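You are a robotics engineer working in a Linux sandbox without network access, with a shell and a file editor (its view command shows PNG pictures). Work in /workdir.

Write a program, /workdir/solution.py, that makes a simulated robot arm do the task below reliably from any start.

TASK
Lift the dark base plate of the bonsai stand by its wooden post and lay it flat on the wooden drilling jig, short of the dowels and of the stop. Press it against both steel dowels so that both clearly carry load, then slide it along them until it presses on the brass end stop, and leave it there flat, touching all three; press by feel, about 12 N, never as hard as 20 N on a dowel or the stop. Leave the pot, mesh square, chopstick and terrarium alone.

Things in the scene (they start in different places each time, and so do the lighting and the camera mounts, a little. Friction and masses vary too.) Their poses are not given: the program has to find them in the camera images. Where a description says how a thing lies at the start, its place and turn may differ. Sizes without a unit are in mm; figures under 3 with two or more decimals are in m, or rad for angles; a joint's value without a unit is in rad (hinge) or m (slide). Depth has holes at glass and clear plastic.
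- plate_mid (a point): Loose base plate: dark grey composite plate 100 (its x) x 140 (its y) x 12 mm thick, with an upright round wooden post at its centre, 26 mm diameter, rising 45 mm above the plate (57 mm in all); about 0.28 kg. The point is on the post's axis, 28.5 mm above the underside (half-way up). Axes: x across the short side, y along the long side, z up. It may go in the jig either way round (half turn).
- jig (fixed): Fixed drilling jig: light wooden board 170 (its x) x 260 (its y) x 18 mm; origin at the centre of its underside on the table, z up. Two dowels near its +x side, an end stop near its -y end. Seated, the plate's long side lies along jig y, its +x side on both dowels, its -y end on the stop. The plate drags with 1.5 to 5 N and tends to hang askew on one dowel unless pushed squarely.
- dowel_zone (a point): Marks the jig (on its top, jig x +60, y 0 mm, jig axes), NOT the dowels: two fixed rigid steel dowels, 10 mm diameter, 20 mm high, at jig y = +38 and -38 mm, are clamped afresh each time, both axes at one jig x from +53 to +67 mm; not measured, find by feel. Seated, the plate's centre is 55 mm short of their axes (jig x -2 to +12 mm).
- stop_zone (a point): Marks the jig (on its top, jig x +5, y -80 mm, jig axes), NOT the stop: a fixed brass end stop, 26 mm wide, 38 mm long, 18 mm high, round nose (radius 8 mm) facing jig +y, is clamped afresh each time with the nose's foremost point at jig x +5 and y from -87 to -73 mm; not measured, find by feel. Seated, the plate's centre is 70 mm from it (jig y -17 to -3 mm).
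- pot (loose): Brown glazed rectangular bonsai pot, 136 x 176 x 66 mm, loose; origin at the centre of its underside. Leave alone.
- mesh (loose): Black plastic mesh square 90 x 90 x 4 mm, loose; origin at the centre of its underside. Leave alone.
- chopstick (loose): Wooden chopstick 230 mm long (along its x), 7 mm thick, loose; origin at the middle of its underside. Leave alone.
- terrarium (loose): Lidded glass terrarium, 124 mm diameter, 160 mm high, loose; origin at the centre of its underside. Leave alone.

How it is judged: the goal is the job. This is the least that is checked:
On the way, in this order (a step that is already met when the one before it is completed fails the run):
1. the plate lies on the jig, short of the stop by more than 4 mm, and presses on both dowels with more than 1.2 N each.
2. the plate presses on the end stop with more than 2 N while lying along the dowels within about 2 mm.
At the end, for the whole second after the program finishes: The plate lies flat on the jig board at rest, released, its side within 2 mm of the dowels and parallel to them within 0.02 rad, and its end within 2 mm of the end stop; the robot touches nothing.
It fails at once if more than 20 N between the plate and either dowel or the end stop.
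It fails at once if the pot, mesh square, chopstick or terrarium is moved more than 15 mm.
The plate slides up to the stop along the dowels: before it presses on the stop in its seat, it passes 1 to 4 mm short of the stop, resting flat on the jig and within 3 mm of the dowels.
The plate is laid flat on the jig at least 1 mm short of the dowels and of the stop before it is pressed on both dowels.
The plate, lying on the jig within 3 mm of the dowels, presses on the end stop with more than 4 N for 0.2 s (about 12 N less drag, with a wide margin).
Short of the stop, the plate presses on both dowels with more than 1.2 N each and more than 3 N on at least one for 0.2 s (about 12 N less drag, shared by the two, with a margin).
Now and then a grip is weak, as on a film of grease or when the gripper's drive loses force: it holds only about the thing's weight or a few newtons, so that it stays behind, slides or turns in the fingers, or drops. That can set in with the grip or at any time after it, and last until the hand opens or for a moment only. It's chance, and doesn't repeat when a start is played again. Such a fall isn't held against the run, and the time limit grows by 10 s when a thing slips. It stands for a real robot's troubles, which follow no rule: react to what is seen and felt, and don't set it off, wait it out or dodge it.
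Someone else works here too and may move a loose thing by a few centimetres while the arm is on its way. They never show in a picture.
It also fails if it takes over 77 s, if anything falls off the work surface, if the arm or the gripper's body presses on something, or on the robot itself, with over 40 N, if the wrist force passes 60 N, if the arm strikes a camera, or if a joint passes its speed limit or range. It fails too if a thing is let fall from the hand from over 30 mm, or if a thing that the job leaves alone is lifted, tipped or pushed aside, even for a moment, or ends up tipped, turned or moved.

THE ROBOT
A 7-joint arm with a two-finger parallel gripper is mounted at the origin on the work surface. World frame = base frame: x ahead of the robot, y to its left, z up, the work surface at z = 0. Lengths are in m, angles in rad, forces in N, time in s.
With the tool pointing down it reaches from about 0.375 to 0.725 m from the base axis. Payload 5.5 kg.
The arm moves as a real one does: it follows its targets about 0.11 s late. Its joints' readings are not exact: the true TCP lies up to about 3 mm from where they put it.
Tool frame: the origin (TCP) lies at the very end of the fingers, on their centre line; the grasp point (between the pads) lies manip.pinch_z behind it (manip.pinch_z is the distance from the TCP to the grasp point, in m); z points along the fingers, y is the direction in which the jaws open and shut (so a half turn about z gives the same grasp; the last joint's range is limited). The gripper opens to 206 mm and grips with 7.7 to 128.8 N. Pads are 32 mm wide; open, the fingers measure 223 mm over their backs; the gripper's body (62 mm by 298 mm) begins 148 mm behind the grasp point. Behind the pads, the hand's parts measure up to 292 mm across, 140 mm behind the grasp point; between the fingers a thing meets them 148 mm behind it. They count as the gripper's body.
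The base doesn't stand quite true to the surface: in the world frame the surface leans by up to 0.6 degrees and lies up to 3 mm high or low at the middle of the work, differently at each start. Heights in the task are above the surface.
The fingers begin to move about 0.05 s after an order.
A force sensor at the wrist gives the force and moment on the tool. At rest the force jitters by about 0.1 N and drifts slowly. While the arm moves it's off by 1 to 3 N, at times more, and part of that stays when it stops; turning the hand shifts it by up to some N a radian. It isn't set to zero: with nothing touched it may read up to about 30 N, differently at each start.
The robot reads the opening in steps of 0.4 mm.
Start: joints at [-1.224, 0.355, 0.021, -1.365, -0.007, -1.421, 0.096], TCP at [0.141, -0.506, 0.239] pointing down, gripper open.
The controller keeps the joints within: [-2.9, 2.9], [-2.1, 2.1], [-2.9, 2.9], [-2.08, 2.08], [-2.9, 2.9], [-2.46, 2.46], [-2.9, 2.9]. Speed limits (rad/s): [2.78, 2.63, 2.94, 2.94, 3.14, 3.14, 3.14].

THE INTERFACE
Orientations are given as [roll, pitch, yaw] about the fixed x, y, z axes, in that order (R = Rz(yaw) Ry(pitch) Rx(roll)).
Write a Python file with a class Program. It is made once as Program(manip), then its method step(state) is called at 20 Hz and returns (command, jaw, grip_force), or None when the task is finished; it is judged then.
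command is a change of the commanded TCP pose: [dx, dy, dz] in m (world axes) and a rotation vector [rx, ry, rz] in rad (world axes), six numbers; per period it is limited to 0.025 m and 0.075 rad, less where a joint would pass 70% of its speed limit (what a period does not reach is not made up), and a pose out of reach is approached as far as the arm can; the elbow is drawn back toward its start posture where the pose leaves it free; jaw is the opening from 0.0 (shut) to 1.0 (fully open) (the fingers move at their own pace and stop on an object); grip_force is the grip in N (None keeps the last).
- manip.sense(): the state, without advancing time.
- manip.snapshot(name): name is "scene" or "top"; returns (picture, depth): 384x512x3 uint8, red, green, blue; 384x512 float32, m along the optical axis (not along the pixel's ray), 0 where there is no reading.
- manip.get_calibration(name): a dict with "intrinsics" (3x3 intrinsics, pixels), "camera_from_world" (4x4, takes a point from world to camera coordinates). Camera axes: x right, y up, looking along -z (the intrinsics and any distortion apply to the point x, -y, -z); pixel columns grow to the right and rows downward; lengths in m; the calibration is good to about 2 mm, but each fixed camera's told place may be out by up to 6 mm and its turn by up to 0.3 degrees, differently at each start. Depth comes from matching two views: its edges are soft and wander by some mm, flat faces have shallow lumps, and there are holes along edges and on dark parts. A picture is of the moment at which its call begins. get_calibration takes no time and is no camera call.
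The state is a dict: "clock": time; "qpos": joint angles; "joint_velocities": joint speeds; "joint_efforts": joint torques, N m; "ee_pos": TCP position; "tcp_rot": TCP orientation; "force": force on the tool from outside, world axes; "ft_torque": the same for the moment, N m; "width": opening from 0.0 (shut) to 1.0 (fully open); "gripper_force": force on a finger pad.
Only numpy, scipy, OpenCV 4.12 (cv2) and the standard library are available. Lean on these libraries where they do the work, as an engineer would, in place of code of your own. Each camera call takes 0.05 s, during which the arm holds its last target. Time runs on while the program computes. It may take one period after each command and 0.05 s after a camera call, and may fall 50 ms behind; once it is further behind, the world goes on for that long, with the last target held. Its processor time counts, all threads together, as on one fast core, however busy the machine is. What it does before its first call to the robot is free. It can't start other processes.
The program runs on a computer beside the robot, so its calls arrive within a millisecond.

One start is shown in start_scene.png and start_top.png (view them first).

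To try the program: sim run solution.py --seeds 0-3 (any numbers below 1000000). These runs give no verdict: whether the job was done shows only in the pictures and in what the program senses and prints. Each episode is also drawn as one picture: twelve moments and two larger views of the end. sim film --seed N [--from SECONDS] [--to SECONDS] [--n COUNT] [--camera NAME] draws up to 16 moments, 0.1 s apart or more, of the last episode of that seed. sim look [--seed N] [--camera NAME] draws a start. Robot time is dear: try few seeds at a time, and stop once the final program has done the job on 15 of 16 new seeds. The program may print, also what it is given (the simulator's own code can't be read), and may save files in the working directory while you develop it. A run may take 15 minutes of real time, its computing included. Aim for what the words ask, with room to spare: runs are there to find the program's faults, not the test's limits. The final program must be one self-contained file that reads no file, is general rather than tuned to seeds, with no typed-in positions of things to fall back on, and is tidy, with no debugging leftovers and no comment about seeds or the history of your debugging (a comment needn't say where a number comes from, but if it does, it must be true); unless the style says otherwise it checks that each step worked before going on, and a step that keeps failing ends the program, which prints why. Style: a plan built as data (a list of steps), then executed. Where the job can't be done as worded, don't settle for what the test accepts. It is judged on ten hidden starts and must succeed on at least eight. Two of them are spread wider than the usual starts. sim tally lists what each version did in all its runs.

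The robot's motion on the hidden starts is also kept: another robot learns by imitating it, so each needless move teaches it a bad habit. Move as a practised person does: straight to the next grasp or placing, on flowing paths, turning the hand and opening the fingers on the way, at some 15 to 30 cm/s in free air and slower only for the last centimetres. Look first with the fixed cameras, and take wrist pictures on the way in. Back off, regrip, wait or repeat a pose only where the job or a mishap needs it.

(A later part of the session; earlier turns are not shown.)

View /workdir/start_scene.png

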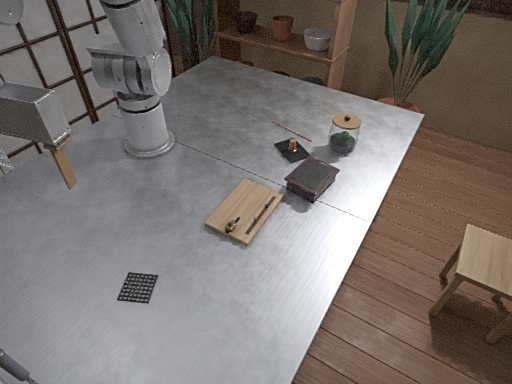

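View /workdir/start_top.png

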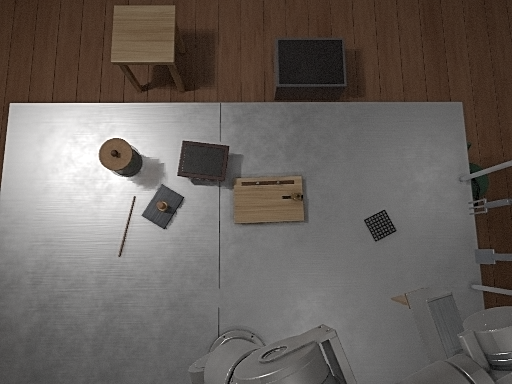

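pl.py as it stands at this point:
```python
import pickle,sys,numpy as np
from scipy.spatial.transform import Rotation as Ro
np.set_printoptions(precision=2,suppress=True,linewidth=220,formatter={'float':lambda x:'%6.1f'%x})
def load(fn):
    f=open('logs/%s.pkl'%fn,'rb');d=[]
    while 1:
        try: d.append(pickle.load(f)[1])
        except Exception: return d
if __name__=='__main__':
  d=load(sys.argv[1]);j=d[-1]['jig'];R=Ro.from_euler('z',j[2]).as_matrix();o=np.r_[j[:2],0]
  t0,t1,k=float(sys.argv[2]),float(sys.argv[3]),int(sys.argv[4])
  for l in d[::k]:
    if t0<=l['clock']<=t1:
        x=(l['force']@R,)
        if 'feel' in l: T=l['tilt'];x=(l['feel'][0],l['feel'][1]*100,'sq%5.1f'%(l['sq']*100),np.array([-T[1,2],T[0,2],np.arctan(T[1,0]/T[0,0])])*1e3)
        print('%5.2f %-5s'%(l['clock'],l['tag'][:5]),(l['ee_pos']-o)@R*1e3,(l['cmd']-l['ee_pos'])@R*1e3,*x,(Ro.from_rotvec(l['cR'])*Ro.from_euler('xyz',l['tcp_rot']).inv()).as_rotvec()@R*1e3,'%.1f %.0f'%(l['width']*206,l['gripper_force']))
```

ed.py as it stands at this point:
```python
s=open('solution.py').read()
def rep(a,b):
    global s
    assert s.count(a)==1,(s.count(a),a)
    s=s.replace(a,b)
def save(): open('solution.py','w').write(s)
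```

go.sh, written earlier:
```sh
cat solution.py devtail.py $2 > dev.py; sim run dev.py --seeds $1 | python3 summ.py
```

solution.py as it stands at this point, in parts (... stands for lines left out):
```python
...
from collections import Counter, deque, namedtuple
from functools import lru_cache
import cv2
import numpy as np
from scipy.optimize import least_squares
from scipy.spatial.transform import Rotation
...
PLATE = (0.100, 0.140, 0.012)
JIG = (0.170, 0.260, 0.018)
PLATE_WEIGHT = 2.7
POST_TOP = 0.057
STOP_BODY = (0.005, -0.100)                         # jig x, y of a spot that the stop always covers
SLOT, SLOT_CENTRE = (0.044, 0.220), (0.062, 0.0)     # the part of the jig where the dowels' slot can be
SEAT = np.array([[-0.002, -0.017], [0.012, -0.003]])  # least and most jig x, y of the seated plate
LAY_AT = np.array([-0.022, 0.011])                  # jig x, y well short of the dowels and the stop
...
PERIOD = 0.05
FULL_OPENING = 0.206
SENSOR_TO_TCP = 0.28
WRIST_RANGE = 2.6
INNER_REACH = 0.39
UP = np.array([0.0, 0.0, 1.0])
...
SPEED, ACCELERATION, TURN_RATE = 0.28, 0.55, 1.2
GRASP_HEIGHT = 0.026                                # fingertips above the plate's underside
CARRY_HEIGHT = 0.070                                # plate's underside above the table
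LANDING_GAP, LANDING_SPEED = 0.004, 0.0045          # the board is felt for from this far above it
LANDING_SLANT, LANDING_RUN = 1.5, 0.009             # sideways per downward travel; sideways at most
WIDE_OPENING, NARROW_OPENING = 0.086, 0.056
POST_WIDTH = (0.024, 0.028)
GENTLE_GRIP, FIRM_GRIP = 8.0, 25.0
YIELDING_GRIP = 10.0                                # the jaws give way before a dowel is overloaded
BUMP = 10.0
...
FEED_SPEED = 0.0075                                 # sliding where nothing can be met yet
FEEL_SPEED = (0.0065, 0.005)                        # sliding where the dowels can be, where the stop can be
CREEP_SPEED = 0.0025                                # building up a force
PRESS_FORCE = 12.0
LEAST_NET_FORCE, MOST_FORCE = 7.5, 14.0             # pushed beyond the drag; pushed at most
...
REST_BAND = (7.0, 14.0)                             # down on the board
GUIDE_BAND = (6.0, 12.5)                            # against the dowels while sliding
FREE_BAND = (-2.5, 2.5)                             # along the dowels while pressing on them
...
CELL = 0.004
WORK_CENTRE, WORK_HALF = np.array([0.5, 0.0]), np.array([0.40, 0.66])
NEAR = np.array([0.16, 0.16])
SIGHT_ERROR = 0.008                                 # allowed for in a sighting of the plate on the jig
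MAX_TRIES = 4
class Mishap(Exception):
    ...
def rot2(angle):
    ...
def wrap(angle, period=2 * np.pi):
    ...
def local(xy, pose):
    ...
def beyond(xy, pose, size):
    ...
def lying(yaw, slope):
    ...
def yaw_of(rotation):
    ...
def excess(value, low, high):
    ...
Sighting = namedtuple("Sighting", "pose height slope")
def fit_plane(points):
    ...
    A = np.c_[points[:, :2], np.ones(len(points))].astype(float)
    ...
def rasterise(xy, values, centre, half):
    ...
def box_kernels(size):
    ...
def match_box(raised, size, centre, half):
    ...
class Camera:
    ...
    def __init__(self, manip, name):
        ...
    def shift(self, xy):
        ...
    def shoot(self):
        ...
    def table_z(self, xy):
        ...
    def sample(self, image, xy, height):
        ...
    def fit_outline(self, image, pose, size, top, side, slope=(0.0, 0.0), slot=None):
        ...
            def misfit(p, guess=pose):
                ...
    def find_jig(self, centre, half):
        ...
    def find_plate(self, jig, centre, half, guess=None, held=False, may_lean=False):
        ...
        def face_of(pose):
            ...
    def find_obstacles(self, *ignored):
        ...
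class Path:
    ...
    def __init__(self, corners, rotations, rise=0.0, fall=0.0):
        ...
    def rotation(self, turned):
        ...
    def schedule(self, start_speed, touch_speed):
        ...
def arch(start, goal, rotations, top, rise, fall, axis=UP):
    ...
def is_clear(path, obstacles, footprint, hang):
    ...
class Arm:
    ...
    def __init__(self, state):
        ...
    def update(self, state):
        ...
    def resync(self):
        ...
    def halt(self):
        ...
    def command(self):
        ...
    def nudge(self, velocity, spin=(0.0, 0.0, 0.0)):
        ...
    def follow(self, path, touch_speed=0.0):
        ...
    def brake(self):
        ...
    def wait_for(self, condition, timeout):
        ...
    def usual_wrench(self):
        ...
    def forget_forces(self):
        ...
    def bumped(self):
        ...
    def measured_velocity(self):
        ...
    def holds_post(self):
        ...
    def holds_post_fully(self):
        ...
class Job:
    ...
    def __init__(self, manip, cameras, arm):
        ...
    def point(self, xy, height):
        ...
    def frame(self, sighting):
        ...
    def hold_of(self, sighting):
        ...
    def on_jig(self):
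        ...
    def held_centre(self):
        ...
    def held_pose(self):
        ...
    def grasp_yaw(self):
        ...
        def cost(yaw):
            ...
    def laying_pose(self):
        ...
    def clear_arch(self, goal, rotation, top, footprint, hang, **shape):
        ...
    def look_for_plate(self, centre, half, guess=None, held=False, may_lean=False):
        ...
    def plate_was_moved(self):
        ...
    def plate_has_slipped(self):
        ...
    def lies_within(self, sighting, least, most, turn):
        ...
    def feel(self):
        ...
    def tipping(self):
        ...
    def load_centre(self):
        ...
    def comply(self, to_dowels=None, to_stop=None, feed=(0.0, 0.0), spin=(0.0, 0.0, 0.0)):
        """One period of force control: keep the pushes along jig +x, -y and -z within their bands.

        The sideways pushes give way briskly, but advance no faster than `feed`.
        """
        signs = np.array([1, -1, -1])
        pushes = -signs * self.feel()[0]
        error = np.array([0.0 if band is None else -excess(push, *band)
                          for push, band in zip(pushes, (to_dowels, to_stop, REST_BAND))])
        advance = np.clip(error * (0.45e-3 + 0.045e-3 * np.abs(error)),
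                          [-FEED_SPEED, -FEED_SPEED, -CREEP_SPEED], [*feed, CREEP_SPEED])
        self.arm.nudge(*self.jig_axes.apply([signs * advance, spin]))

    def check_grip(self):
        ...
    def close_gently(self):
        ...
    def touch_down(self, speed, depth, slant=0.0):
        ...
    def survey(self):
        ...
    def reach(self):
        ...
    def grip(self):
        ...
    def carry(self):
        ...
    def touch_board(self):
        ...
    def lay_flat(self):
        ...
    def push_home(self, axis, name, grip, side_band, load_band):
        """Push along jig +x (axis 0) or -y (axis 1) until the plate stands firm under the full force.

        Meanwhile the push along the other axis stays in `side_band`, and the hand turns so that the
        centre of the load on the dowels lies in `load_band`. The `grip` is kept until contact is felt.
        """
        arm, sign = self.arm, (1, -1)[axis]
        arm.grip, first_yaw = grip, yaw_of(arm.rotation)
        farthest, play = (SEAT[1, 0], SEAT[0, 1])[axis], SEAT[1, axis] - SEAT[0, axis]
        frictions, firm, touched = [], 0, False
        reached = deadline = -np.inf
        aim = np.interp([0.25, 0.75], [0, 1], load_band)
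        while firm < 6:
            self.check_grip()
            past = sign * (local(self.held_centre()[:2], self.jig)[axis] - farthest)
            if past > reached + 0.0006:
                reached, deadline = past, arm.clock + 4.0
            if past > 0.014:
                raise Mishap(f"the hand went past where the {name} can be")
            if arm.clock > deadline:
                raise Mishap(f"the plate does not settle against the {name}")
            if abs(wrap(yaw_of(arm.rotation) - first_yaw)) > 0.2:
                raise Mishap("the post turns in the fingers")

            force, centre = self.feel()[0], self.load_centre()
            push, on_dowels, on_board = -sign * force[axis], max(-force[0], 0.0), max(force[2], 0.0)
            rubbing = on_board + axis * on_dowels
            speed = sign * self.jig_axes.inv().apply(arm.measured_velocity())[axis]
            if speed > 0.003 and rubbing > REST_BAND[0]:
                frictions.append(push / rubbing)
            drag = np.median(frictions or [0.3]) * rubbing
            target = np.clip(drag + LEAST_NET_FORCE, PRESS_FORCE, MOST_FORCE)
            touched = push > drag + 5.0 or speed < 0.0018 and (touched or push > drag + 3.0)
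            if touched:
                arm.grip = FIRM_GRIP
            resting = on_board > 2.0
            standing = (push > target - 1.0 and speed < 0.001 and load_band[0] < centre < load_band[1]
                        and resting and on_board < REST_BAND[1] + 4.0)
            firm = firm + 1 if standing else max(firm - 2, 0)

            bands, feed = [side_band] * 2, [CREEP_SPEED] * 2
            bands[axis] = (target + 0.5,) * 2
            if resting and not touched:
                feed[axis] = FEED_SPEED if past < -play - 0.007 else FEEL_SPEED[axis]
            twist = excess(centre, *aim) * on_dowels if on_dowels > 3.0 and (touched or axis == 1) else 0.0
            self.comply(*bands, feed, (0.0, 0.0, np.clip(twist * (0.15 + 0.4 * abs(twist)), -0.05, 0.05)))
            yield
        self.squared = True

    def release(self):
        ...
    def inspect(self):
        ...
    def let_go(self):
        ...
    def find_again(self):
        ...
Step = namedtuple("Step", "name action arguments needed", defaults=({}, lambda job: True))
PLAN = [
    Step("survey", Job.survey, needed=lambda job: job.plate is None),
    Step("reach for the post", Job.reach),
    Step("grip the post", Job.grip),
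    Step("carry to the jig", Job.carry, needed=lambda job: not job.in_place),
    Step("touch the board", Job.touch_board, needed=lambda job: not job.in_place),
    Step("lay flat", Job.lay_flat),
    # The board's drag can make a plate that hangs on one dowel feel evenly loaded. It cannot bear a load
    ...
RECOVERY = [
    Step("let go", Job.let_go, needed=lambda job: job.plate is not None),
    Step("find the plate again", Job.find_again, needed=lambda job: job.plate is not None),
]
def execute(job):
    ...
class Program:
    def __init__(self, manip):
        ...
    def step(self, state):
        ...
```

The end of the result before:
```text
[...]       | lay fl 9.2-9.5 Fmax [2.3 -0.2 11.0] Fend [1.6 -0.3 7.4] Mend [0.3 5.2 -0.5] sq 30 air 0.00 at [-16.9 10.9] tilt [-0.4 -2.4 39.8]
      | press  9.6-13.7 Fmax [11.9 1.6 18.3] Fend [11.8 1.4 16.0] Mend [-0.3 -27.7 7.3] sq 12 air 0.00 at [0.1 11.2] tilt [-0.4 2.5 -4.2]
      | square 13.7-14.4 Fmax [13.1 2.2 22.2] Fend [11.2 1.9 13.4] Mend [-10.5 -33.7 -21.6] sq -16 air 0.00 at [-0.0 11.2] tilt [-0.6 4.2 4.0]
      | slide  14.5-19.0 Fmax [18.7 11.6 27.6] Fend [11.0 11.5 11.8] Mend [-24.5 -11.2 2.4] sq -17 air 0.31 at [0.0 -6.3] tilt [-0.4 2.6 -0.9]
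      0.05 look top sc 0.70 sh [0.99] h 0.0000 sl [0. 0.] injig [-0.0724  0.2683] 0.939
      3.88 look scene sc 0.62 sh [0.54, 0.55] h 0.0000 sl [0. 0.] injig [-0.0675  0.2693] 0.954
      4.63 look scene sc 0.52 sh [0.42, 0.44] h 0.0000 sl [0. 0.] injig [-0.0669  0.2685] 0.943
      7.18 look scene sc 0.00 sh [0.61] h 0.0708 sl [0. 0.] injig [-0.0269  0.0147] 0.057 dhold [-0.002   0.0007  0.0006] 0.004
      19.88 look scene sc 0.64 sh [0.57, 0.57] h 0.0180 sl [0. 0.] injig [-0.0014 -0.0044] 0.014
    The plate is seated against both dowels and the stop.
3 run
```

```bash
cd /workdir && python3 pl.py 52687548 14.4 19.5 2; python3 pl.py 52641621 13.3 19 2;  python3 pl.py 52624980 16.4 18.4 2
```

```text
14.43 press [  10.0    1.9   43.9] [   1.2    3.1   -0.7] [  -9.8    0.1   14.2] [  -3.0   -4.3    4.1] sq 11.7 [  -3.3   -3.3  -48.4] [   3.5    3.3    7.8] 25.6 25
14.53 press [  10.0    1.9   43.9] [   1.3    3.1   -0.7] [ -10.4    0.0   14.4] [  -2.2   -8.6    4.8] sq 13.1 [  -3.3   -3.0  -48.4] [   3.4    3.1    7.9] 25.6 25
14.63 press [  10.0    1.9   43.9] [   1.4    3.1   -0.7] [ -10.8   -0.1   14.4] [   0.1   -9.0    5.0] sq 14.0 [  -3.2   -2.8  -48.5] [   3.4    2.9    7.9] 25.6 25
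14.73 press [  10.0    1.9   43.9] [   1.4    3.1   -0.7] [ -10.9   -0.1   14.2] [  -0.2   -6.9    6.3] sq 15.7 [  -3.2   -2.7  -48.5] [   3.4    2.8    7.9] 25.6 25
14.83 press [  10.0    1.9   43.9] [   1.5    3.1   -0.6] [ -11.2   -0.4   14.1] [   3.8   -9.4    8.3] sq 18.9 [  -3.2   -2.6  -48.5] [   3.4    2.6    7.9] 25.6 25
14.93 press [  10.0    1.9   43.9] [   1.6    3.1   -0.6] [ -11.4   -0.3   14.2] [   1.2  -11.0    7.1] sq 17.6 [  -3.2   -2.5  -48.5] [   3.3    2.5    7.9] 25.6 25
15.03 press [  10.1    1.9   43.9] [   1.6    3.1   -0.6] [ -11.5   -0.4   14.1] [   2.1  -10.8    8.0] sq 19.2 [  -3.2   -2.4  -48.5] [   3.4    2.5    7.9] 25.6 25
15.13 squar [  10.1    1.9   43.9] [   1.6    3.1   -0.6] [ -11.9   -0.5   14.0] [   1.3  -15.6    9.7] sq 21.5 [  -3.2   -2.3  -48.5] [   3.4    2.4   12.9] 25.6 25
15.23 squar [  10.1    1.9   43.9] [   1.6    3.1   -0.6] [ -12.8   -1.5   14.2] [   1.9  -16.6    6.9] sq 23.9 [  -3.4   -2.1  -47.6] [   3.6    2.2   17.0] 25.6 25
15.33 squar [  10.3    1.8   43.9] [   1.3    3.2   -0.6] [ -13.8   -2.8   15.4] [   6.1  -26.0    5.5] sq 29.0 [  -3.8   -1.8  -42.2] [   4.0    1.9   16.6] 25.6 25
15.43 squar [  10.5    1.9   43.9] [   1.1    3.1   -0.4] [ -15.1   -3.0   18.1] [  -0.5  -34.7    4.7] sq 29.9 [  -4.1   -1.5  -36.5] [   4.3    1.6   15.9] 25.6 25
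15.53 squar [  10.7    1.9   43.8] [   0.8    3.0   -0.1] [ -15.8   -3.3   20.3] [   0.9  -35.1    3.8] sq 29.8 [  -4.4   -1.3  -30.8] [   4.6    1.4   15.2] 25.6 25
15.63 squar [  10.8    2.0   43.8] [   0.6    2.8    0.2] [ -15.0   -4.5   21.5] [  -4.2  -37.7   -1.0] sq 24.5 [  -4.5   -1.0  -25.1] [   4.7    1.1   14.6] 25.6 25
15.73 squar [  11.0    2.2   43.8] [   0.4    2.5    0.4] [ -14.7   -5.5   24.4] [   7.2  -38.4   -4.3] sq 21.2 [  -4.6   -0.7  -19.3] [   4.7    0.8   13.8] 25.6 25
15.83 squar [  11.1    2.4   43.8] [   0.3    2.1    0.7] [ -14.4   -6.1   27.0] [   5.5  -42.0   -8.0] sq 17.5 [  -4.6   -0.3  -13.5] [   4.7    0.4   13.0] 25.6 25
15.93 squar [  11.3    2.6   43.8] [   0.1    1.6    0.9] [ -14.2   -6.1   26.8] [   1.0  -45.8   -9.0] sq 16.6 [  -4.5    0.1   -7.6] [   4.7    0.0   12.1] 25.6 25
16.03 squar [  11.5    2.9   43.8] [  -0.0    1.2    1.2] [ -13.3   -5.3   24.1] [  -7.5  -33.5   -8.2] sq 17.0 [  -4.0    0.2   -2.1] [   4.2   -0.2   11.5] 25.6 25
16.13 squar [  11.5    2.9   43.8] [   0.0    1.0    1.4] [ -13.0   -5.1   22.7] [   0.8  -34.8  -19.0] sq  6.0 [  -3.5    0.4    2.7] [   3.7   -0.3   11.1] 25.6 25
16.23 squar [  11.5    2.9   43.8] [   0.1    0.8    1.7] [ -12.7   -5.4   20.4] [   8.5  -36.7  -31.8] sq -7.2 [  -3.1    0.6    6.8] [   3.3   -0.5    8.1] 25.6 25
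16.33 squar [  11.5    3.0   43.9] [   0.1    0.6    1.7] [ -12.1   -5.7   13.6] [  10.7  -32.8  -37.6] sq-13.4 [  -2.8    0.7    9.1] [   3.0   -0.6    5.9] 25.6 25
16.43 squar [  11.5    3.1   43.9] [   0.2    0.4    1.7] [ -10.7   -4.3    9.1] [   8.9  -20.7  -38.2] sq-15.1 [  -2.5    0.8   10.0] [   2.7   -0.8    5.0] 25.6 25
16.53 squar [  11.5    3.1   44.0] [   0.3    0.3    1.6] [ -10.3   -3.8    6.9] [  13.8  -16.0  -38.5] sq-15.8 [  -2.4    0.9   10.4] [   2.6   -0.8    4.6] 25.6 25
16.63 squar [  11.6    3.1   44.0] [   0.4    0.3    1.5] [  -9.9   -2.7    5.2] [   9.1  -11.2  -38.6] sq-17.5 [  -2.4    0.9   10.6] [   2.6   -0.9    4.4] 25.6 25
16.73 squar [  11.6    3.1   44.1] [   0.5    0.3    1.3] [  -9.8   -1.9    3.9] [   7.3   -4.7  -37.6] sq-20.1 [  -2.4    0.9   10.6] [   2.5   -0.9    4.0] 25.6 25
16.83 squar [  11.7    3.1   44.1] [   0.6    0.3    1.0] [ -10.2   -1.4    3.5] [   7.7   -1.3  -36.8] sq-21.3 [  -2.4    0.9   10.6] [   2.5   -0.9    3.4] 25.6 25
16.93 squar [  11.7    3.1   44.2] [   0.7    0.3    0.8] [ -11.1   -0.9    3.4] [   6.1   -8.7  -36.5] sq-22.7 [  -2.4    0.9   10.6] [   2.5   -0.9    2.9] 25.6 25
17.03 squar [  11.7    3.0   44.2] [   0.7    0.3    0.6] [ -11.2   -0.6    3.7] [   3.8   -2.3  -35.7] sq-23.0 [  -2.4    0.9   10.6] [   2.5   -0.9    2.4] 25.6 25
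17.13 squar [  11.7    3.0   44.2] [   0.8    0.3    0.4] [ -11.5   -0.5    3.7] [   5.4   -2.6  -35.8] sq-23.2 [  -2.4    0.9   10.6] [   2.6   -0.8    1.8] 25.6 25
17.23 squar [  11.7    3.0   44.2] [   0.8    0.3    0.2] [ -11.5   -0.6    3.9] [  10.6   -2.4  -35.9] sq-23.1 [  -2.4    0.9   10.7] [   2.6   -0.8    1.3] 25.6 25
17.33 slide [  11.7    3.0   44.2] [   0.8   -0.1   -0.0] [ -11.8   -0.3    3.7] [   2.6   -7.1  -36.1] sq-24.4 [  -2.4    0.9   10.6] [   2.5   -0.8    0.3] 25.6 25
17.43 slide [  11.7    3.0   44.2] [   0.8   -0.8   -0.1] [ -13.9    0.7    5.8] [   3.9   -9.0  -36.6] sq-27.5 [  -2.4    0.9   10.6] [   2.5   -0.9   -0.9] 25.6 25
17.53 slide [  11.6    3.0   44.0] [   0.6   -1.6    0.1] [ -18.1    0.9   12.6] [  -0.3  -39.2  -37.8] sq-25.7 [  -2.0    1.6   10.6] [   2.1   -1.6   -0.9] 25.6 25
17.63 slide [  11.6    3.0   43.9] [   0.1   -2.3    0.1] [ -18.8    3.5   14.0] [ -12.7  -46.7  -37.4] sq-34.2 [  -1.6    2.2   10.5] [   1.7   -2.2   -1.4] 25.6 25
17.73 slide [  11.5    2.7   43.9] [  -0.0   -2.6    0.1] [ -14.8    5.8   12.0] [ -11.7  -48.0  -27.8] sq-28.6 [  -1.5    2.2    9.9] [   1.6   -2.2   -1.8] 25.6 25
17.83 slide [  11.6    2.0   43.9] [  -0.1   -2.6    0.1] [ -14.4    5.6   10.3] [ -19.8  -39.5  -26.7] sq-28.8 [  -1.7    1.9    9.2] [   1.9   -1.8   -2.5] 25.6 25
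17.93 slide [  11.6    1.3   43.9] [  -0.3   -2.6    0.1] [ -14.7    6.0   11.8] [ -18.7  -42.2  -23.5] sq-26.4 [  -1.8    1.7    8.3] [   1.9   -1.7   -2.2] 25.6 25
18.03 slide [  11.5    0.7   43.9] [  -0.4   -2.6    0.1] [ -14.4    5.7   11.4] [ -13.6  -31.1  -21.8] sq-25.8 [  -1.9    1.6    7.8] [   2.0   -1.6   -2.3] 25.6 25
18.13 slide [  11.6    0.0   43.9] [  -0.5   -2.6    0.1] [ -14.0    5.6   11.0] [ -16.9  -31.7  -19.9] sq-25.1 [  -2.0    1.5    7.2] [   2.2   -1.4   -2.4] 25.6 25
18.23 slide [  11.6   -0.7   43.9] [  -0.6   -2.5    0.1] [ -14.0    5.2   10.6] [ -10.3  -42.0  -17.4] sq-23.6 [  -2.1    1.3    6.7] [   2.3   -1.2   -2.3] 25.6 25
18.33 slide [  11.6   -1.4   43.9] [  -0.6   -2.5    0.1] [ -13.5    5.3   10.1] [ -15.0  -37.3  -15.9] sq-23.3 [  -2.2    1.1    6.2] [   2.4   -1.1   -2.3] 25.6 25
18.43 slide [  11.6   -2.1   43.9] [  -0.7   -2.3    0.1] [ -13.0    4.9    9.5] [ -12.5  -31.3  -14.6] sq-23.2 [  -2.4    1.0    5.7] [   2.5   -0.9   -2.4] 25.6 25
18.53 slide [  11.6   -2.8   43.9] [  -0.7   -2.1    0.1] [ -12.8    4.8    9.1] [ -10.4  -29.3  -12.7] sq-22.3 [  -2.5    0.9    5.2] [   2.6   -0.8   -2.4] 25.6 25
18.63 slide [  11.6   -3.4   43.9] [  -0.7   -2.1    0.1] [ -12.6    4.7    9.1] [  -8.4  -29.1  -10.7] sq-21.0 [  -2.5    0.8    4.6] [   2.6   -0.8   -2.0] 25.6 25
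18.73 slide [  11.6   -3.9   43.9] [  -0.7   -2.0    0.1] [ -12.3    4.7    8.6] [ -11.5  -24.8   -9.3] sq-20.3 [  -2.5    0.8    4.3] [   2.7   -0.7   -1.8] 25.6 25
18.83 slide [  11.6   -4.4   44.0] [  -0.7   -2.0    0.1] [ -11.9    4.5    8.4] [ -10.3  -19.3   -8.9] sq-20.6 [  -2.6    0.7    3.9] [   2.7   -0.6   -1.9] 25.6 25
18.93 slide [  11.6   -5.0   44.0] [  -0.7   -1.9    0.1] [ -11.9    4.4    8.3] [  -8.9  -23.0   -5.5] sq-18.0 [  -2.7    0.6    3.5] [   2.8   -0.6   -1.6] 25.6 25
19.03 slide [  11.6   -5.6   44.0] [  -0.7   -1.9    0.1] [ -11.5    4.3    7.6] [ -10.3  -18.2   -5.1] sq-18.2 [  -2.7    0.5    3.2] [   2.9   -0.5   -1.4] 25.6 25
19.13 slide [  11.6   -6.1   44.0] [  -0.7   -1.8    0.1] [ -11.5    4.0    7.1] [  -5.2  -24.6   -4.5] sq-18.3 [  -2.8    0.4    2.8] [   2.9   -0.4   -1.3] 25.6 25
19.23 slide [  11.6   -6.7   44.0] [  -0.7   -1.7    0.1] [ -10.8    4.1    6.7] [ -13.1  -13.7   -3.0] sq-17.4 [  -2.9    0.3    2.5] [   3.0   -0.3   -1.1] 25.6 25
19.33 slide [  11.6   -7.3   44.0] [  -0.7   -1.7    0.0] [ -10.8    3.8    6.6] [  -7.3  -19.7   -0.3] sq-15.3 [  -3.0    0.2    2.2] [   3.1   -0.2   -0.8] 25.6 25
19.43 slide [  11.6   -7.9   44.0] [  -0.7   -1.6   -0.0] [ -10.9    3.6    6.1] [  -3.5  -27.7    0.3] sq-15.3 [  -3.0    0.1    1.9] [   3.2   -0.1   -0.5] 25.6 25
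13.33 press [   0.1   11.1   44.4] [   1.0   -0.2   -0.4] [ -10.8    1.6   14.0] [  -3.0  -27.7    7.4] sq 12.6 [  -0.5    1.8   -4.2] [   0.6   -1.6   -0.5] 25.6 25
13.43 press [   0.1   11.1   44.4] [   1.1   -0.2   -0.4] [ -11.3    1.3   15.0] [   0.4  -26.4    7.6] sq 14.5 [  -0.4    2.1   -4.2] [   0.5   -1.9   -0.4] 25.6 25
13.53 press [   0.1   11.1   44.4] [   1.1   -0.2   -0.3] [ -11.6    1.3   15.3] [  -0.1  -26.3    7.1] sq 14.0 [  -0.4    2.3   -4.2] [   0.5   -2.1   -0.4] 25.6 25
13.63 press [   0.1   11.1   44.4] [   1.2   -0.2   -0.2] [ -11.8    1.5   16.1] [  -3.8  -27.4    6.8] sq 13.2 [  -0.4    2.4   -4.2] [   0.6   -2.3   -0.4] 25.6 25
13.73 squar [   0.1   11.1   44.4] [   1.2   -0.2   -0.1] [ -12.0    1.4   16.3] [  -0.5  -34.3    7.8] sq 15.0 [  -0.4    2.6   -4.2] [   0.6   -2.4    2.1] 25.6 25
13.83 squar [   0.1   11.1   44.4] [   1.3   -0.2    0.1] [ -12.2    1.7   17.7] [   0.6  -32.9    4.7] sq 10.9 [  -0.5    2.7   -3.9] [   0.6   -2.6    6.8] 25.6 25
13.93 squar [   0.1   11.1   44.3] [   1.4   -0.2    0.4] [ -12.7    1.9   21.5] [  -6.6  -32.0   -3.7] sq  1.8 [  -0.6    3.1   -1.7] [   0.8   -2.9    8.1] 25.6 25
14.03 squar [   0.1   11.1   44.3] [   1.5   -0.2    0.7] [ -13.1    2.2   21.9] [ -17.4  -37.7  -17.8] sq-13.2 [  -0.7    3.5    2.0] [   0.8   -3.3    4.8] 25.6 25
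14.13 squar [   0.1   11.2   44.4] [   1.5   -0.2    0.9] [ -12.4    2.1   18.9] [ -13.4  -33.6  -21.7] sq-17.3 [  -0.6    3.7    3.4] [   0.7   -3.6    3.4] 25.6 25
14.23 squar [   0.1   11.1   44.4] [   1.6   -0.2    1.0] [ -11.5    2.0   15.3] [  -9.6  -29.2  -21.9] sq-18.0 [  -0.5    3.9    3.6] [   0.7   -3.8    3.1] 25.6 25
14.33 squar [   0.1   11.1   44.4] [   1.7   -0.2    1.0] [ -11.1    1.8   13.4] [  -7.7  -33.1  -21.3] sq-17.1 [  -0.6    4.1    3.9] [   0.7   -3.9    2.9] 25.6 25
14.43 squar [   0.1   11.1   44.4] [   1.8   -0.2    1.0] [ -11.3    2.0   13.2] [ -12.4  -37.0  -22.6] sq-18.9 [  -0.6    4.2    4.0] [   0.7   -4.1    2.7] 25.6 25
14.53 slide [   0.1   11.1   44.4] [   1.8   -1.0    1.0] [ -11.6    2.0   12.9] [ -11.0  -37.4  -22.7] sq-18.7 [  -0.6    4.3    4.2] [   0.7   -4.2    2.4] 25.6 25
14.63 slide [   0.1   11.1   44.4] [   1.7   -1.7    1.1] [ -13.2    5.0   17.0] [ -16.8  -41.5  -20.8] sq-19.6 [  -0.3    4.4    4.0] [   0.4   -4.3    2.3] 25.6 25
14.73 slide [   0.1   10.9   44.3] [   1.6   -2.2    1.4] [ -14.7    6.7   21.9] [ -21.9  -47.6  -22.3] sq-19.6 [   0.1    4.6    4.3] [   0.1   -4.5    2.1] 25.6 25
14.83 slide [   0.1   10.5   44.3] [   1.5   -2.3    1.6] [ -15.3    7.5   24.8] [ -24.7  -46.3  -22.1] sq-19.3 [   0.2    4.9    4.4] [  -0.1   -4.7    1.9] 25.6 25
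14.93 slide [   0.1   10.0   44.3] [   1.2   -2.3    1.9] [ -16.0    7.5   25.8] [ -18.2  -50.2  -23.6] sq-20.9 [   0.3    5.1    4.4] [  -0.1   -4.9    2.0] 25.6 25
15.03 slide [   0.1    9.6   44.3] [   1.0   -2.4    2.1] [ -16.6    7.9   26.6] [ -24.6  -48.6  -22.8] sq-20.1 [   0.3    5.2    4.4] [  -0.1   -5.1    1.9] 25.6 25
15.13 slide [   0.1    9.2   44.3] [   0.7   -2.5    2.4] [ -16.7    8.1   26.5] [ -27.6  -34.0  -21.4] sq-19.4 [   0.3    5.4    4.5] [  -0.2   -5.2    1.9] 25.6 25
15.23 slide [   0.1    8.9   44.3] [   0.3   -2.5    2.7] [ -18.3    8.7   26.8] [ -34.7  -43.3  -21.3] sq-18.5 [   0.3    5.5    4.6] [  -0.2   -5.3    1.8] 25.6 25
15.33 slide [   0.0    8.3   44.4] [   0.2   -2.6    2.7] [ -10.8    4.8   12.5] [ -21.8  -31.7  -17.6] sq-21.9 [   0.2    5.5    4.6] [  -0.1   -5.4    1.2] 25.6 25
15.43 slide [  -0.1    7.4   44.4] [   0.5   -2.5    2.6] [  -2.7    1.8    4.8] [ -15.3  -14.2   -6.4] sq-12.2 [   0.0    5.7    4.3] [   0.1   -5.6    0.1] 25.6 25
15.53 slide [  -0.2    6.1   44.6] [   0.8   -1.7    2.2] [  -0.2    0.7    0.5] [ -15.5    4.3   -1.4] sq -2.6 [  -0.7    5.7    4.0] [   0.8   -5.6    0.4] 25.6 25
15.63 slide [  -0.3    4.7   45.1] [   1.1   -0.6    1.4] [   0.2   -0.4    0.1] [  12.1    7.8    0.6] sq  3.9 [  -1.2    5.1    4.1] [   1.4   -4.9    0.4] 25.6 25
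15.73 slide [  -0.1    4.1   45.7] [   1.2   -0.2    0.6] [  -1.7   -0.1   -0.3] [  11.6    5.4   -5.2] sq -3.5 [  -1.0    3.8    3.7] [   1.1   -3.6    0.7] 25.6 25
15.83 slide [   0.1    3.9   46.1] [   1.2   -0.2   -0.1] [  -3.7    0.6   -0.4] [   6.1   14.7  -11.1] sq-12.1 [  -0.8    3.2    3.8] [   1.0   -3.0    0.1] 25.6 25
15.93 slide [   0.1    3.7   46.1] [   1.2   -0.2   -0.3] [  -5.7    1.0   -0.2] [   4.7   17.2  -11.5] sq-13.6 [  -0.8    3.0    3.7] [   0.9   -2.9   -1.0] 25.6 25
16.03 slide [   0.1    3.5   46.0] [   1.2   -0.3   -0.5] [  -6.1    0.8    0.1] [   9.8   15.2  -11.9] sq-13.3 [  -0.8    3.0    3.5] [   0.9   -2.9   -1.4] 25.6 25
16.13 slide [   0.1    3.3   45.9] [   1.2   -0.4   -0.6] [  -6.4    0.8    0.4] [  10.5   10.0  -10.5] sq-11.9 [  -0.8    2.9    3.2] [   0.9   -2.8   -1.7] 25.6 25
16.23 slide [   0.1    3.1   45.7] [   1.2   -0.4   -0.7] [  -6.4    1.0    0.5] [   3.4   10.6   -9.2] sq-11.5 [  -0.7    2.9    2.9] [   0.9   -2.7   -1.9] 25.6 25
16.33 slide [   0.1    2.9   45.5] [   1.2   -0.4   -0.8] [  -6.4    1.1    0.4] [   2.1   15.5   -8.3] sq-11.2 [  -0.7    2.8    2.5] [   0.8   -2.6   -1.9] 25.6 25
16.43 slide [   0.1    2.6   45.4] [   1.2   -0.4   -0.9] [  -6.5    1.2    0.2] [  -0.8   15.7   -8.4] sq-11.9 [  -0.6    2.7    2.2] [   0.8   -2.6   -1.9] 25.6 25
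16.53 slide [   0.2    2.4   45.2] [   1.2   -0.4   -0.9] [  -6.6    1.2    0.4] [   0.4   15.2   -6.0] sq -9.6 [  -0.6    2.6    1.8] [   0.8   -2.5   -1.7] 25.6 25
16.63 slide [   0.2    2.1   45.0] [   1.2   -0.4   -1.0] [  -6.7    1.0    0.3] [   6.6   14.5   -5.1] sq -8.2 [  -0.6    2.6    1.5] [   0.7   -2.4   -1.3] 25.6 25
16.73 slide [   0.2    1.9   44.9] [   1.2   -0.4   -1.1] [  -6.7    0.9    0.4] [  12.8   20.3   -3.0] sq -5.8 [  -0.5    2.5    1.1] [   0.7   -2.3   -0.9] 25.6 25
16.83 slide [   0.2    1.6   44.7] [   1.2   -0.4   -1.2] [  -6.8    1.2    1.0] [   3.8   21.4   -3.0] sq -7.4 [  -0.5    2.4    0.7] [   0.7   -2.3   -0.5] 25.6 25
16.93 slide [   0.1    1.4   44.5] [   1.2   -0.6   -1.3] [  -7.8    1.9    2.5] [  -0.7   10.4   -1.5] sq -9.1 [  -0.5    2.4    0.4] [   0.6   -2.3   -0.2] 25.6 25
17.03 slide [   0.1    1.1   44.4] [   1.3   -0.8   -1.3] [  -9.2    2.7    5.5] [   0.5   -5.3   -1.3] sq-12.1 [  -0.5    2.5    0.0] [   0.6   -2.3    0.1] 25.6 25
17.13 slide [   0.1    0.8   44.3] [   1.3   -1.0   -1.2] [ -10.6    4.4   12.4] [ -13.3   -9.6   -3.1] sq-15.6 [  -0.5    2.6    0.2] [   0.6   -2.4   -0.0] 25.6 25
17.23 slide [   0.1    0.4   44.3] [   1.3   -1.1   -1.2] [ -12.2    5.5   15.7] [ -22.8  -14.8   -3.9] sq-16.8 [  -0.5    2.6    0.2] [   0.6   -2.5   -0.1] 25.6 25
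17.33 slide [   0.1    0.0   44.3] [   1.2   -1.2   -0.9] [ -13.4    6.4   19.8] [ -22.3  -13.7   -4.8] sq-18.2 [  -0.5    2.7    0.3] [   0.6   -2.6   -0.1] 25.6 25
17.43 slide [   0.1   -0.4   44.3] [   1.1   -1.3   -0.6] [ -14.6    6.4   19.7] [ -15.0  -20.0   -5.4] sq-19.3 [  -0.5    2.8    0.4] [   0.6   -2.6   -0.2] 25.6 25
17.53 slide [   0.0   -1.0   44.3] [   1.2   -1.2   -0.7] [  -9.5    3.5   11.4] [   0.8  -14.1   -3.2] sq-17.6 [  -0.6    2.8    0.4] [   0.7   -2.7   -0.5] 25.6 25
17.63 slide [   0.0   -1.7   44.3] [   1.2   -1.0   -0.7] [  -9.4    3.8   11.8] [  -5.4   -7.1   -0.2] sq-15.2 [  -0.6    2.8    0.0] [   0.7   -2.6   -0.4] 25.6 25
17.73 slide [   0.0   -2.2   44.3] [   1.2   -1.0   -0.7] [  -9.6    3.8   11.8] [  -3.4  -10.7   -0.8] sq-16.4 [  -0.6    2.8   -0.2] [   0.7   -2.7   -0.3] 25.6 25
17.83 slide [   0.0   -2.7   44.3] [   1.2   -1.0   -0.7] [  -9.6    3.9   11.9] [  -5.2  -10.9    0.7] sq-15.4 [  -0.6    2.8   -0.4] [   0.7   -2.7   -0.3] 25.6 25
17.93 slide [   0.0   -3.2   44.3] [   1.2   -1.0   -0.7] [  -9.6    3.9   12.0] [  -5.1  -10.0    1.4] sq-15.0 [  -0.6    2.8   -0.5] [   0.8   -2.7   -0.3] 25.6 25
18.03 slide [   0.0   -3.7   44.3] [   1.2   -1.0   -0.7] [  -9.8    4.2   12.1] [ -13.9  -17.0    1.1] sq-16.0 [  -0.6    2.8   -0.7] [   0.8   -2.7   -0.2] 25.6 25
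18.13 slide [   0.0   -4.2   44.3] [   1.2   -1.0   -0.7] [  -9.7    4.3   12.2] [ -18.3  -11.9    2.1] sq-15.4 [  -0.6    2.8   -0.8] [   0.8   -2.7   -0.3] 25.6 25
18.23 slide [   0.0   -4.7   44.3] [   1.2   -1.0   -0.7] [  -9.5    4.3   12.0] [ -18.7   -5.9    2.3] sq-15.6 [  -0.6    2.8   -0.9] [   0.8   -2.7   -0.4] 25.6 25
18.33 slide [   0.0   -5.2   44.3] [   1.2   -1.0   -0.7] [  -9.7    4.0   12.1] [  -8.3  -11.4    3.4] sq-15.1 [  -0.6    2.8   -1.1] [   0.8   -2.7   -0.4] 25.6 25
18.43 slide [   0.0   -5.7   44.3] [   1.2   -1.0   -0.7] [  -9.5    4.0   12.0] [  -7.6   -5.4    4.1] sq-14.8 [  -0.6    2.8   -1.2] [   0.8   -2.7   -0.4] 25.6 25
18.53 slide [   0.0   -6.2   44.3] [   1.2   -1.0   -0.7] [  -9.8    4.3   12.0] [ -14.9  -13.7    4.2] sq-15.3 [  -0.6    2.8   -1.3] [   0.8   -2.7   -0.3] 25.6 25
18.63 slide [   0.1   -6.3   44.3] [   1.2   -0.9   -0.7] [ -11.1   11.6   12.1] [ -26.2   -8.8    1.1] sq-19.4 [  -0.5    2.7   -1.1] [   0.6   -2.6   -0.8] 25.6 25
18.73 slide [   0.1   -6.3   44.3] [   1.2   -1.0   -0.7] [ -11.0   11.6   11.8] [ -27.2  -11.5    1.2] sq-19.2 [  -0.4    2.6   -0.9] [   0.6   -2.5   -1.5] 25.6 25
18.83 slide [   0.1   -6.3   44.3] [   1.1   -1.0   -0.7] [ -11.0   11.6   11.8] [ -25.8  -11.8    2.7] sq-17.7 [  -0.4    2.6   -0.9] [   0.6   -2.4   -1.8] 25.6 25
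18.93 slide [   0.1   -6.4   44.3] [   1.1   -1.1   -0.7] [ -11.1   11.5   11.9] [ -24.5  -12.8    2.3] sq-18.2 [  -0.5    2.6   -0.9] [   0.6   -2.4   -2.0] 25.6 25
16.43 press [   4.1    9.3   42.0] [   0.6    1.6    1.0] [ -11.3   -1.6   11.3] [  16.3  -29.9    4.0] sq 21.7 [  -2.0    0.8   -6.5] [   2.3   -0.6    3.5] 25.6 25
16.53 press [   4.1    9.3   42.0] [   0.7    1.6    1.0] [ -11.7   -1.4   11.0] [  10.4  -36.9    3.9] sq 21.3 [  -2.0    0.9   -6.4] [   2.3   -0.7    3.5] 25.6 25
16.63 squar [   4.1    9.3   42.0] [   0.7    1.6    1.0] [ -11.6   -1.6   11.0] [  16.6  -28.8    3.6] sq 21.7 [  -2.0    1.0   -6.2] [   2.2   -0.8    5.8] 25.6 25
16.73 squar [   4.1    9.3   42.0] [   0.7    1.6    1.0] [ -12.1   -0.8   12.5] [   4.3  -36.0   -0.8] sq 14.1 [  -2.0    1.1   -5.1] [   2.2   -0.9    9.8] 25.6 25
16.83 squar [   4.2    9.3   42.0] [   0.7    1.6    1.2] [ -12.9   -0.4   17.5] [  10.0  -34.5  -14.3] sq -0.3 [  -2.0    1.3   -1.4] [   2.2   -1.1    9.0] 25.6 25
16.93 squar [   4.2    9.3   41.9] [   0.8    1.6    1.5] [ -13.0    0.2   22.6] [   5.1  -33.3  -25.3] sq-14.2 [  -1.9    1.5    2.0] [   2.2   -1.4    5.9] 25.6 25
17.03 squar [   4.2    9.3   41.9] [   0.9    1.6    1.7] [ -12.6   -0.3   18.4] [   7.2  -31.7  -28.5] sq-15.4 [  -1.8    1.7    3.2] [   2.1   -1.5    4.7] 25.6 25
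17.13 squar [   4.1    9.3   42.0] [   0.9    1.6    1.7] [ -11.6   -1.1   13.4] [   9.3  -30.6  -28.3] sq-12.4 [  -1.7    1.8    3.4] [   2.0   -1.6    4.5] 25.6 25
17.23 squar [   4.1    9.3   42.0] [   1.0    1.6    1.7] [ -11.5   -1.3   12.2] [   6.0  -33.7  -28.8] sq-12.3 [  -1.8    1.8    3.5] [   2.0   -1.7    4.4] 25.6 25
17.33 squar [   4.1    9.3   42.0] [   1.0    1.6    1.7] [ -11.5   -1.4   11.1] [   4.2  -35.5  -29.4] sq-12.5 [  -1.7    1.9    3.5] [   2.0   -1.7    4.4] 25.6 25
17.43 slide [   4.1    9.3   42.0] [   1.0    0.9    1.7] [ -11.3   -1.6    9.8] [   7.3  -29.1  -28.9] sq-11.2 [  -1.7    1.9    3.6] [   2.0   -1.7    4.3] 25.6 25
17.53 slide [   4.1    9.2   42.0] [   1.0    0.2    1.6] [ -11.1    1.2    7.3] [  -0.4  -30.9  -27.2] sq-22.3 [  -1.5    2.0    3.9] [   1.8   -1.8    3.5] 25.6 25
17.63 slide [   4.2    9.1   42.1] [   1.0   -0.4    1.5] [ -10.9    2.8    5.7] [  -0.9  -21.4  -26.4] sq-29.1 [  -1.0    2.0    4.2] [   1.3   -1.8    0.8] 25.6 25
17.73 slide [   4.3    8.5   42.3] [   0.9   -0.6    1.1] [ -10.7    2.1    2.1] [   0.5  -10.2  -23.7] sq-24.0 [  -1.0    1.7    3.3] [   1.3   -1.5   -0.1] 25.6 25
17.83 slide [   4.3    7.8   42.4] [   0.8   -0.1    0.7] [ -10.7    1.7   -0.1] [   0.5    0.4  -20.5] sq-19.7 [  -1.1    1.3    2.2] [   1.4   -1.1    0.1] 25.6 25
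17.93 slide [   4.3    7.3   42.5] [   0.8    0.1    0.4] [ -10.5    1.6   -0.2] [   1.5   -5.0  -18.0] sq-17.3 [  -1.1    1.1    1.4] [   1.4   -0.9    0.7] 25.6 25
18.03 slide [   4.3    7.1   42.3] [   0.9    0.1    0.3] [  -9.1    1.3    0.7] [   0.5   -2.3  -16.3] sq-15.8 [  -1.1    1.3    1.0] [   1.4   -1.1    0.8] 25.6 25
18.13 slide [   4.2    6.9   42.1] [   1.0   -0.4    0.4] [ -11.5    2.8    5.6] [  -0.2  -25.0  -15.2] sq-19.7 [  -1.0    1.5    0.7] [   1.3   -1.3    0.7] 25.6 25
18.23 slide [   4.2    6.5   42.0] [   1.0   -0.8    0.5] [ -12.7    3.5    8.0] [  -1.1  -30.1  -11.6] sq-16.8 [  -1.0    1.5    0.0] [   1.3   -1.4    1.3] 25.6 25
18.33 slide [   4.2    5.7   42.0] [   0.9   -0.8    0.5] [ -14.1    3.8    9.0] [   1.5  -26.8   -8.5] sq-13.9 [  -1.0    1.3   -1.1] [   1.3   -1.2    2.4] 25.6 25
```

```bash
cd /workdir && cat > e.py <<'EOF'
from ed import *
rep('''        self.arm.nudge(*self.jig_axes.apply([signs * advance, spin]))
''','''        if pushes[2] < REST_BAND[0] - 1.0:
            # A joint has broken free: take back the lift that was ordered while it stuck, or the plate hops.
            advance[2] = max(advance[2], 0.5 * (self.arm.position[2] - self.arm.tcp[2]) / PERIOD)
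        self.arm.nudge(*self.jig_axes.apply([signs * advance, spin]))
''')
rep('''                feed[axis] = FEED_SPEED if past < -play - 0.007 else FEEL_SPEED[axis]
''','''                feed[axis] = FEED_SPEED if past < -play - 0.007 else FEEL_SPEED[axis]
            elif not resting and axis == 1:
                feed[axis] = 0.0
''')
rep("abs(twist)), -0.05, 0.05)","abs(twist)), -0.035, 0.035)")
save()
EOF
python3 e.py; sh go.sh 28,27,29,30
```

```text
seed 28: ran (22.02 s, 0.28 s of it while the program computed)
  peaks (forces smoothed over 0.04 s; joint_speed as a share of its limit): {'wrist_N': 29.82, 'joint_speed': 0.21}
  printed:
    log 97705272
      | lay fl 9.3-10.1 Fmax [2.4 0.2 9.1] Fend [1.6 0.1 6.8] Mend [7.8 5.7 -0.1] sq 21 air 0.71 at [-23.6 7.9] tilt [-0.7 -2.3 -74.0]
      | press  10.2-14.8 Fmax [11.4 1.9 22.4] Fend [11.3 0.3 14.5] Mend [3.5 -29.4 2.3] sq 9 air 0.09 at [0.4 7.9] tilt [-1.0 0.8 -78.5]
      | square 14.8-15.5 Fmax [12.7 0.9 22.9] Fend [11.3 0.6 13.3] Mend [2.2 -30.4 -21.1] sq -12 air 0.00 at [0.3 7.9] tilt [-1.0 1.9 -71.9]
      | slide  15.5-19.8 Fmax [19.6 14.9 26.8] Fend [6.8 14.3 8.4] Mend [-13.6 -28.7 7.6] sq -18 air 0.00 at [0.1 -9.1] tilt [-1.1 5.4 -77.3]
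      0.05 look top sc 0.70 sh [0.99] h 0.0000 sl [0. 0.] injig [-0.0724  0.2683] 0.939
      3.88 look scene sc 0.58 sh [0.55, 0.55] h 0.0000 sl [0. 0.] injig [-0.068   0.2695] 0.963
      4.62 look scene sc 0.52 sh [0.41, 0.41] h 0.0000 sl [0. 0.] injig [-0.0671  0.2685] 0.940
      7.17 look scene sc 0.00 sh [0.61] h 0.0711 sl [0. 0.] injig [-0.023   0.0151] 0.022 dhold [-0.0016  0.001   0.0007] 0.008
    8.0 s, touch the board: the plate came down sooner than expected.
      8.22 look scene sc 0.54 sh [0.45, 0.46, 0.38] h 0.0180 sl [0. 0.] injig [-0.0208  0.0083] -0.072
      20.68 look scene sc 0.60 sh [0.55, 0.57] h 0.0180 sl [0. 0.] injig [-0.0025 -0.0044] 0.015
    The plate is seated against both dowels and the stop.
seed 27: ran (19.97 s, 0.27 s of it while the program computed)
  peaks (forces smoothed over 0.04 s; joint_speed as a share of its limit): {'wrist_N': 22.22, 'joint_speed': 0.23}; upsets: ['plate was moved 32 mm at 2.9 s']
  printed:
    log 97737369
      | touch  8.5-9.9 Fmax [0.7 0.4 0.4] Fend [0.3 0.1 0.2] Mend [-1.1 -8.4 0.3] sq 124 air 1.00 at [-13.3 10.6] tilt [-1.1 -0.2 -0.1]
      | lay fl 9.9-10.3 Fmax [2.0 0.6 10.3] Fend [1.7 0.5 8.0] Mend [1.3 -2.7 0.1] sq 11 air 0.00 at [-11.9 10.3] tilt [-1.4 -1.1 -0.1]
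      | press  10.4-13.6 Fmax [11.5 2.1 16.6] Fend [11.4 1.0 14.8] Mend [0.5 -14.0 9.0] sq 14 air 0.00 at [4.3 9.8] tilt [-2.0 -1.3 -5.9]
      | square 13.6-14.3 Fmax [12.4 2.5 22.4] Fend [11.4 1.3 13.0] Mend [-4.3 -18.5 -16.5] sq -9 air 0.00 at [4.3 9.8] tilt [-1.8 -0.2 1.4]
      | slide  14.3-17.7 Fmax [12.8 11.6 14.7] Fend [12.5 11.4 13.9] Mend [-26.5 -20.0 -0.7] sq -16 air 0.00 at [4.3 -4.4] tilt [0.5 0.4 -1.9]
      0.05 look top sc 0.65 sh [0.99] h 0.0000 sl [0. 0.] injig [-0.0651  0.4359] 0.232
      3.72 look scene sc 0.56 sh [0.26, 0.56] h 0.0000 sl [0. 0.] injig [-0.0932  0.4534] 0.231
      4.57 look scene sc 0.49 sh [0.47, 0.4, 0.38] h 0.0000 sl [0. 0.] injig [-0.0944  0.4547] 0.267
      7.52 look scene sc 0.00 sh [0.55] h 0.0672 sl [0. 0.] injig [-0.019   0.0297] 0.010 dhold [-0.0006 -0.006  -0.0019] 0.016
      18.62 look scene sc 0.63 sh [0.62, 0.62] h 0.0180 sl [0. 0.] injig [ 0.0117 -0.0028] 0.001
    The plate is seated against both dowels and the stop.
seed 29: ran (21.97 s, 0.28 s of it while the program computed)
  peaks (forces smoothed over 0.04 s; joint_speed as a share of its limit): {'wrist_N': 21.88, 'joint_speed': 0.24}
  printed:
    log 98033327
      | touch  8.0-9.0 Fmax [0.2 0.9 1.5] Fend [-0.2 0.0 0.4] Mend [-2.1 9.9 0.4] sq -177 air 1.00 at [-15.6 10.6] tilt [-1.0 0.3 -0.1]
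      | lay fl 9.1-9.2 Fmax [2.9 0.9 16.4] Fend [2.1 0.5 12.4] Mend [-6.2 14.9 0.5] sq 6 air 0.00 at [-14.3 10.3] tilt [-1.3 -0.3 -0.0]
      | press  9.2-13.3 Fmax [11.3 1.3 19.7] Fend [11.3 -1.3 15.3] Mend [-10.4 -10.8 -2.0] sq 16 air 0.02 at [0.5 11.6] tilt [1.8 1.9 34.6]
      | square 13.4-14.2 Fmax [12.2 -0.2 21.5] Fend [11.6 -0.9 15.3] Mend [-12.0 -30.3 -30.7] sq -11 air 0.00 at [0.4 11.6] tilt [1.5 4.5 43.5]
      | slide  14.3-19.7 Fmax [11.9 12.0 17.3] Fend [11.1 11.8 8.6] Mend [-46.0 -21.7 10.3] sq -15 air 0.00 at [0.5 -12.3] tilt [5.0 5.4 31.2]
      0.05 look top sc 0.72 sh [0.99] h 0.0000 sl [0. 0.] injig [0.1059 0.2825] 1.439
      3.48 look scene sc 0.63 sh [0.75, 0.74] h 0.0000 sl [0. 0.] injig [0.1077 0.2824] 1.427
      4.22 look scene sc 0.54 sh [0.6, 0.61, 0.44] h 0.0000 sl [0. 0.] injig [0.1061 0.2829] 1.448
      6.78 look scene sc 0.00 sh [0.57] h 0.0633 sl [0. 0.] injig [-0.0058  0.0393] 0.088 dhold [-0.003  -0.0068 -0.0003] 0.033
      20.62 look scene sc 0.65 sh [0.68, 0.7] h 0.0180 sl [0. 0.] injig [ 0.0025 -0.0148] -0.012
    The plate is seated against both dowels and the stop.
seed 30: ran (22.57 s, 0.28 s of it while the program computed)
  peaks (forces smoothed over 0.04 s; joint_speed as a share of its limit): {'wrist_N': 20.8, 'joint_speed': 0.53}
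  printed:
    log 98015509
      | touch  8.6-9.8 Fmax [0.6 0.1 1.5] Fend [0.3 -0.1 0.5] Mend [2.2 -5.4 -0.3] sq 139 air 1.00 at [-13.8 10.6] tilt [0.9 -1.2 -0.0]
      | lay fl 9.8-10.2 Fmax [2.7 0.5 11.9] Fend [-0.6 0.2 7.3] Mend [-1.1 14.7 -0.3] sq -85 air 0.00 at [-12.0 10.4] tilt [0.7 -2.8 0.0]
      | press  10.3-14.4 Fmax [11.5 1.3 17.4] Fend [11.3 1.0 14.3] Mend [1.9 -32.2 5.7] sq 11 air 0.00 at [7.4 10.2] tilt [0.7 2.5 -3.7]
      | square 14.4-15.0 Fmax [12.4 1.9 15.3] Fend [12.1 1.8 14.9] Mend [-7.3 -31.9 -20.7] sq -12 air 0.00 at [7.4 10.2] tilt [0.9 3.1 3.6]
      | slide  15.0-20.3 Fmax [13.8 12.6 15.4] Fend [12.5 12.3 14.1] Mend [-24.4 -38.6 8.7] sq -15 air 0.00 at [7.4 -11.0] tilt [3.8 3.8 -3.2]
      0.05 look top sc 0.67 sh [0.94] h 0.0000 sl [0. 0.] injig [-0.0791  0.3969] -1.533
      4.03 look scene sc 0.57 sh [0.89, 0.88] h 0.0000 sl [0. 0.] injig [-0.0759  0.3967] -1.546
      4.72 look scene sc 0.49 sh [0.74, 0.74, 0.46] h 0.0000 sl [0. 0.] injig [-0.0763  0.3971] -1.549
      7.58 look scene sc 0.00 sh [0.46] h 0.0654 sl [0. 0.] injig [-0.0247  0.0376] -0.021 dhold [ 0.0046 -0.0009 -0.001 ] 0.004
      21.23 look scene sc 0.68 sh [0.79, 0.77] h 0.0180 sl [0. 0.] injig [ 0.0101 -0.0086] -0.004
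    The plate is seated against both dowels and the stop.
4 run
```

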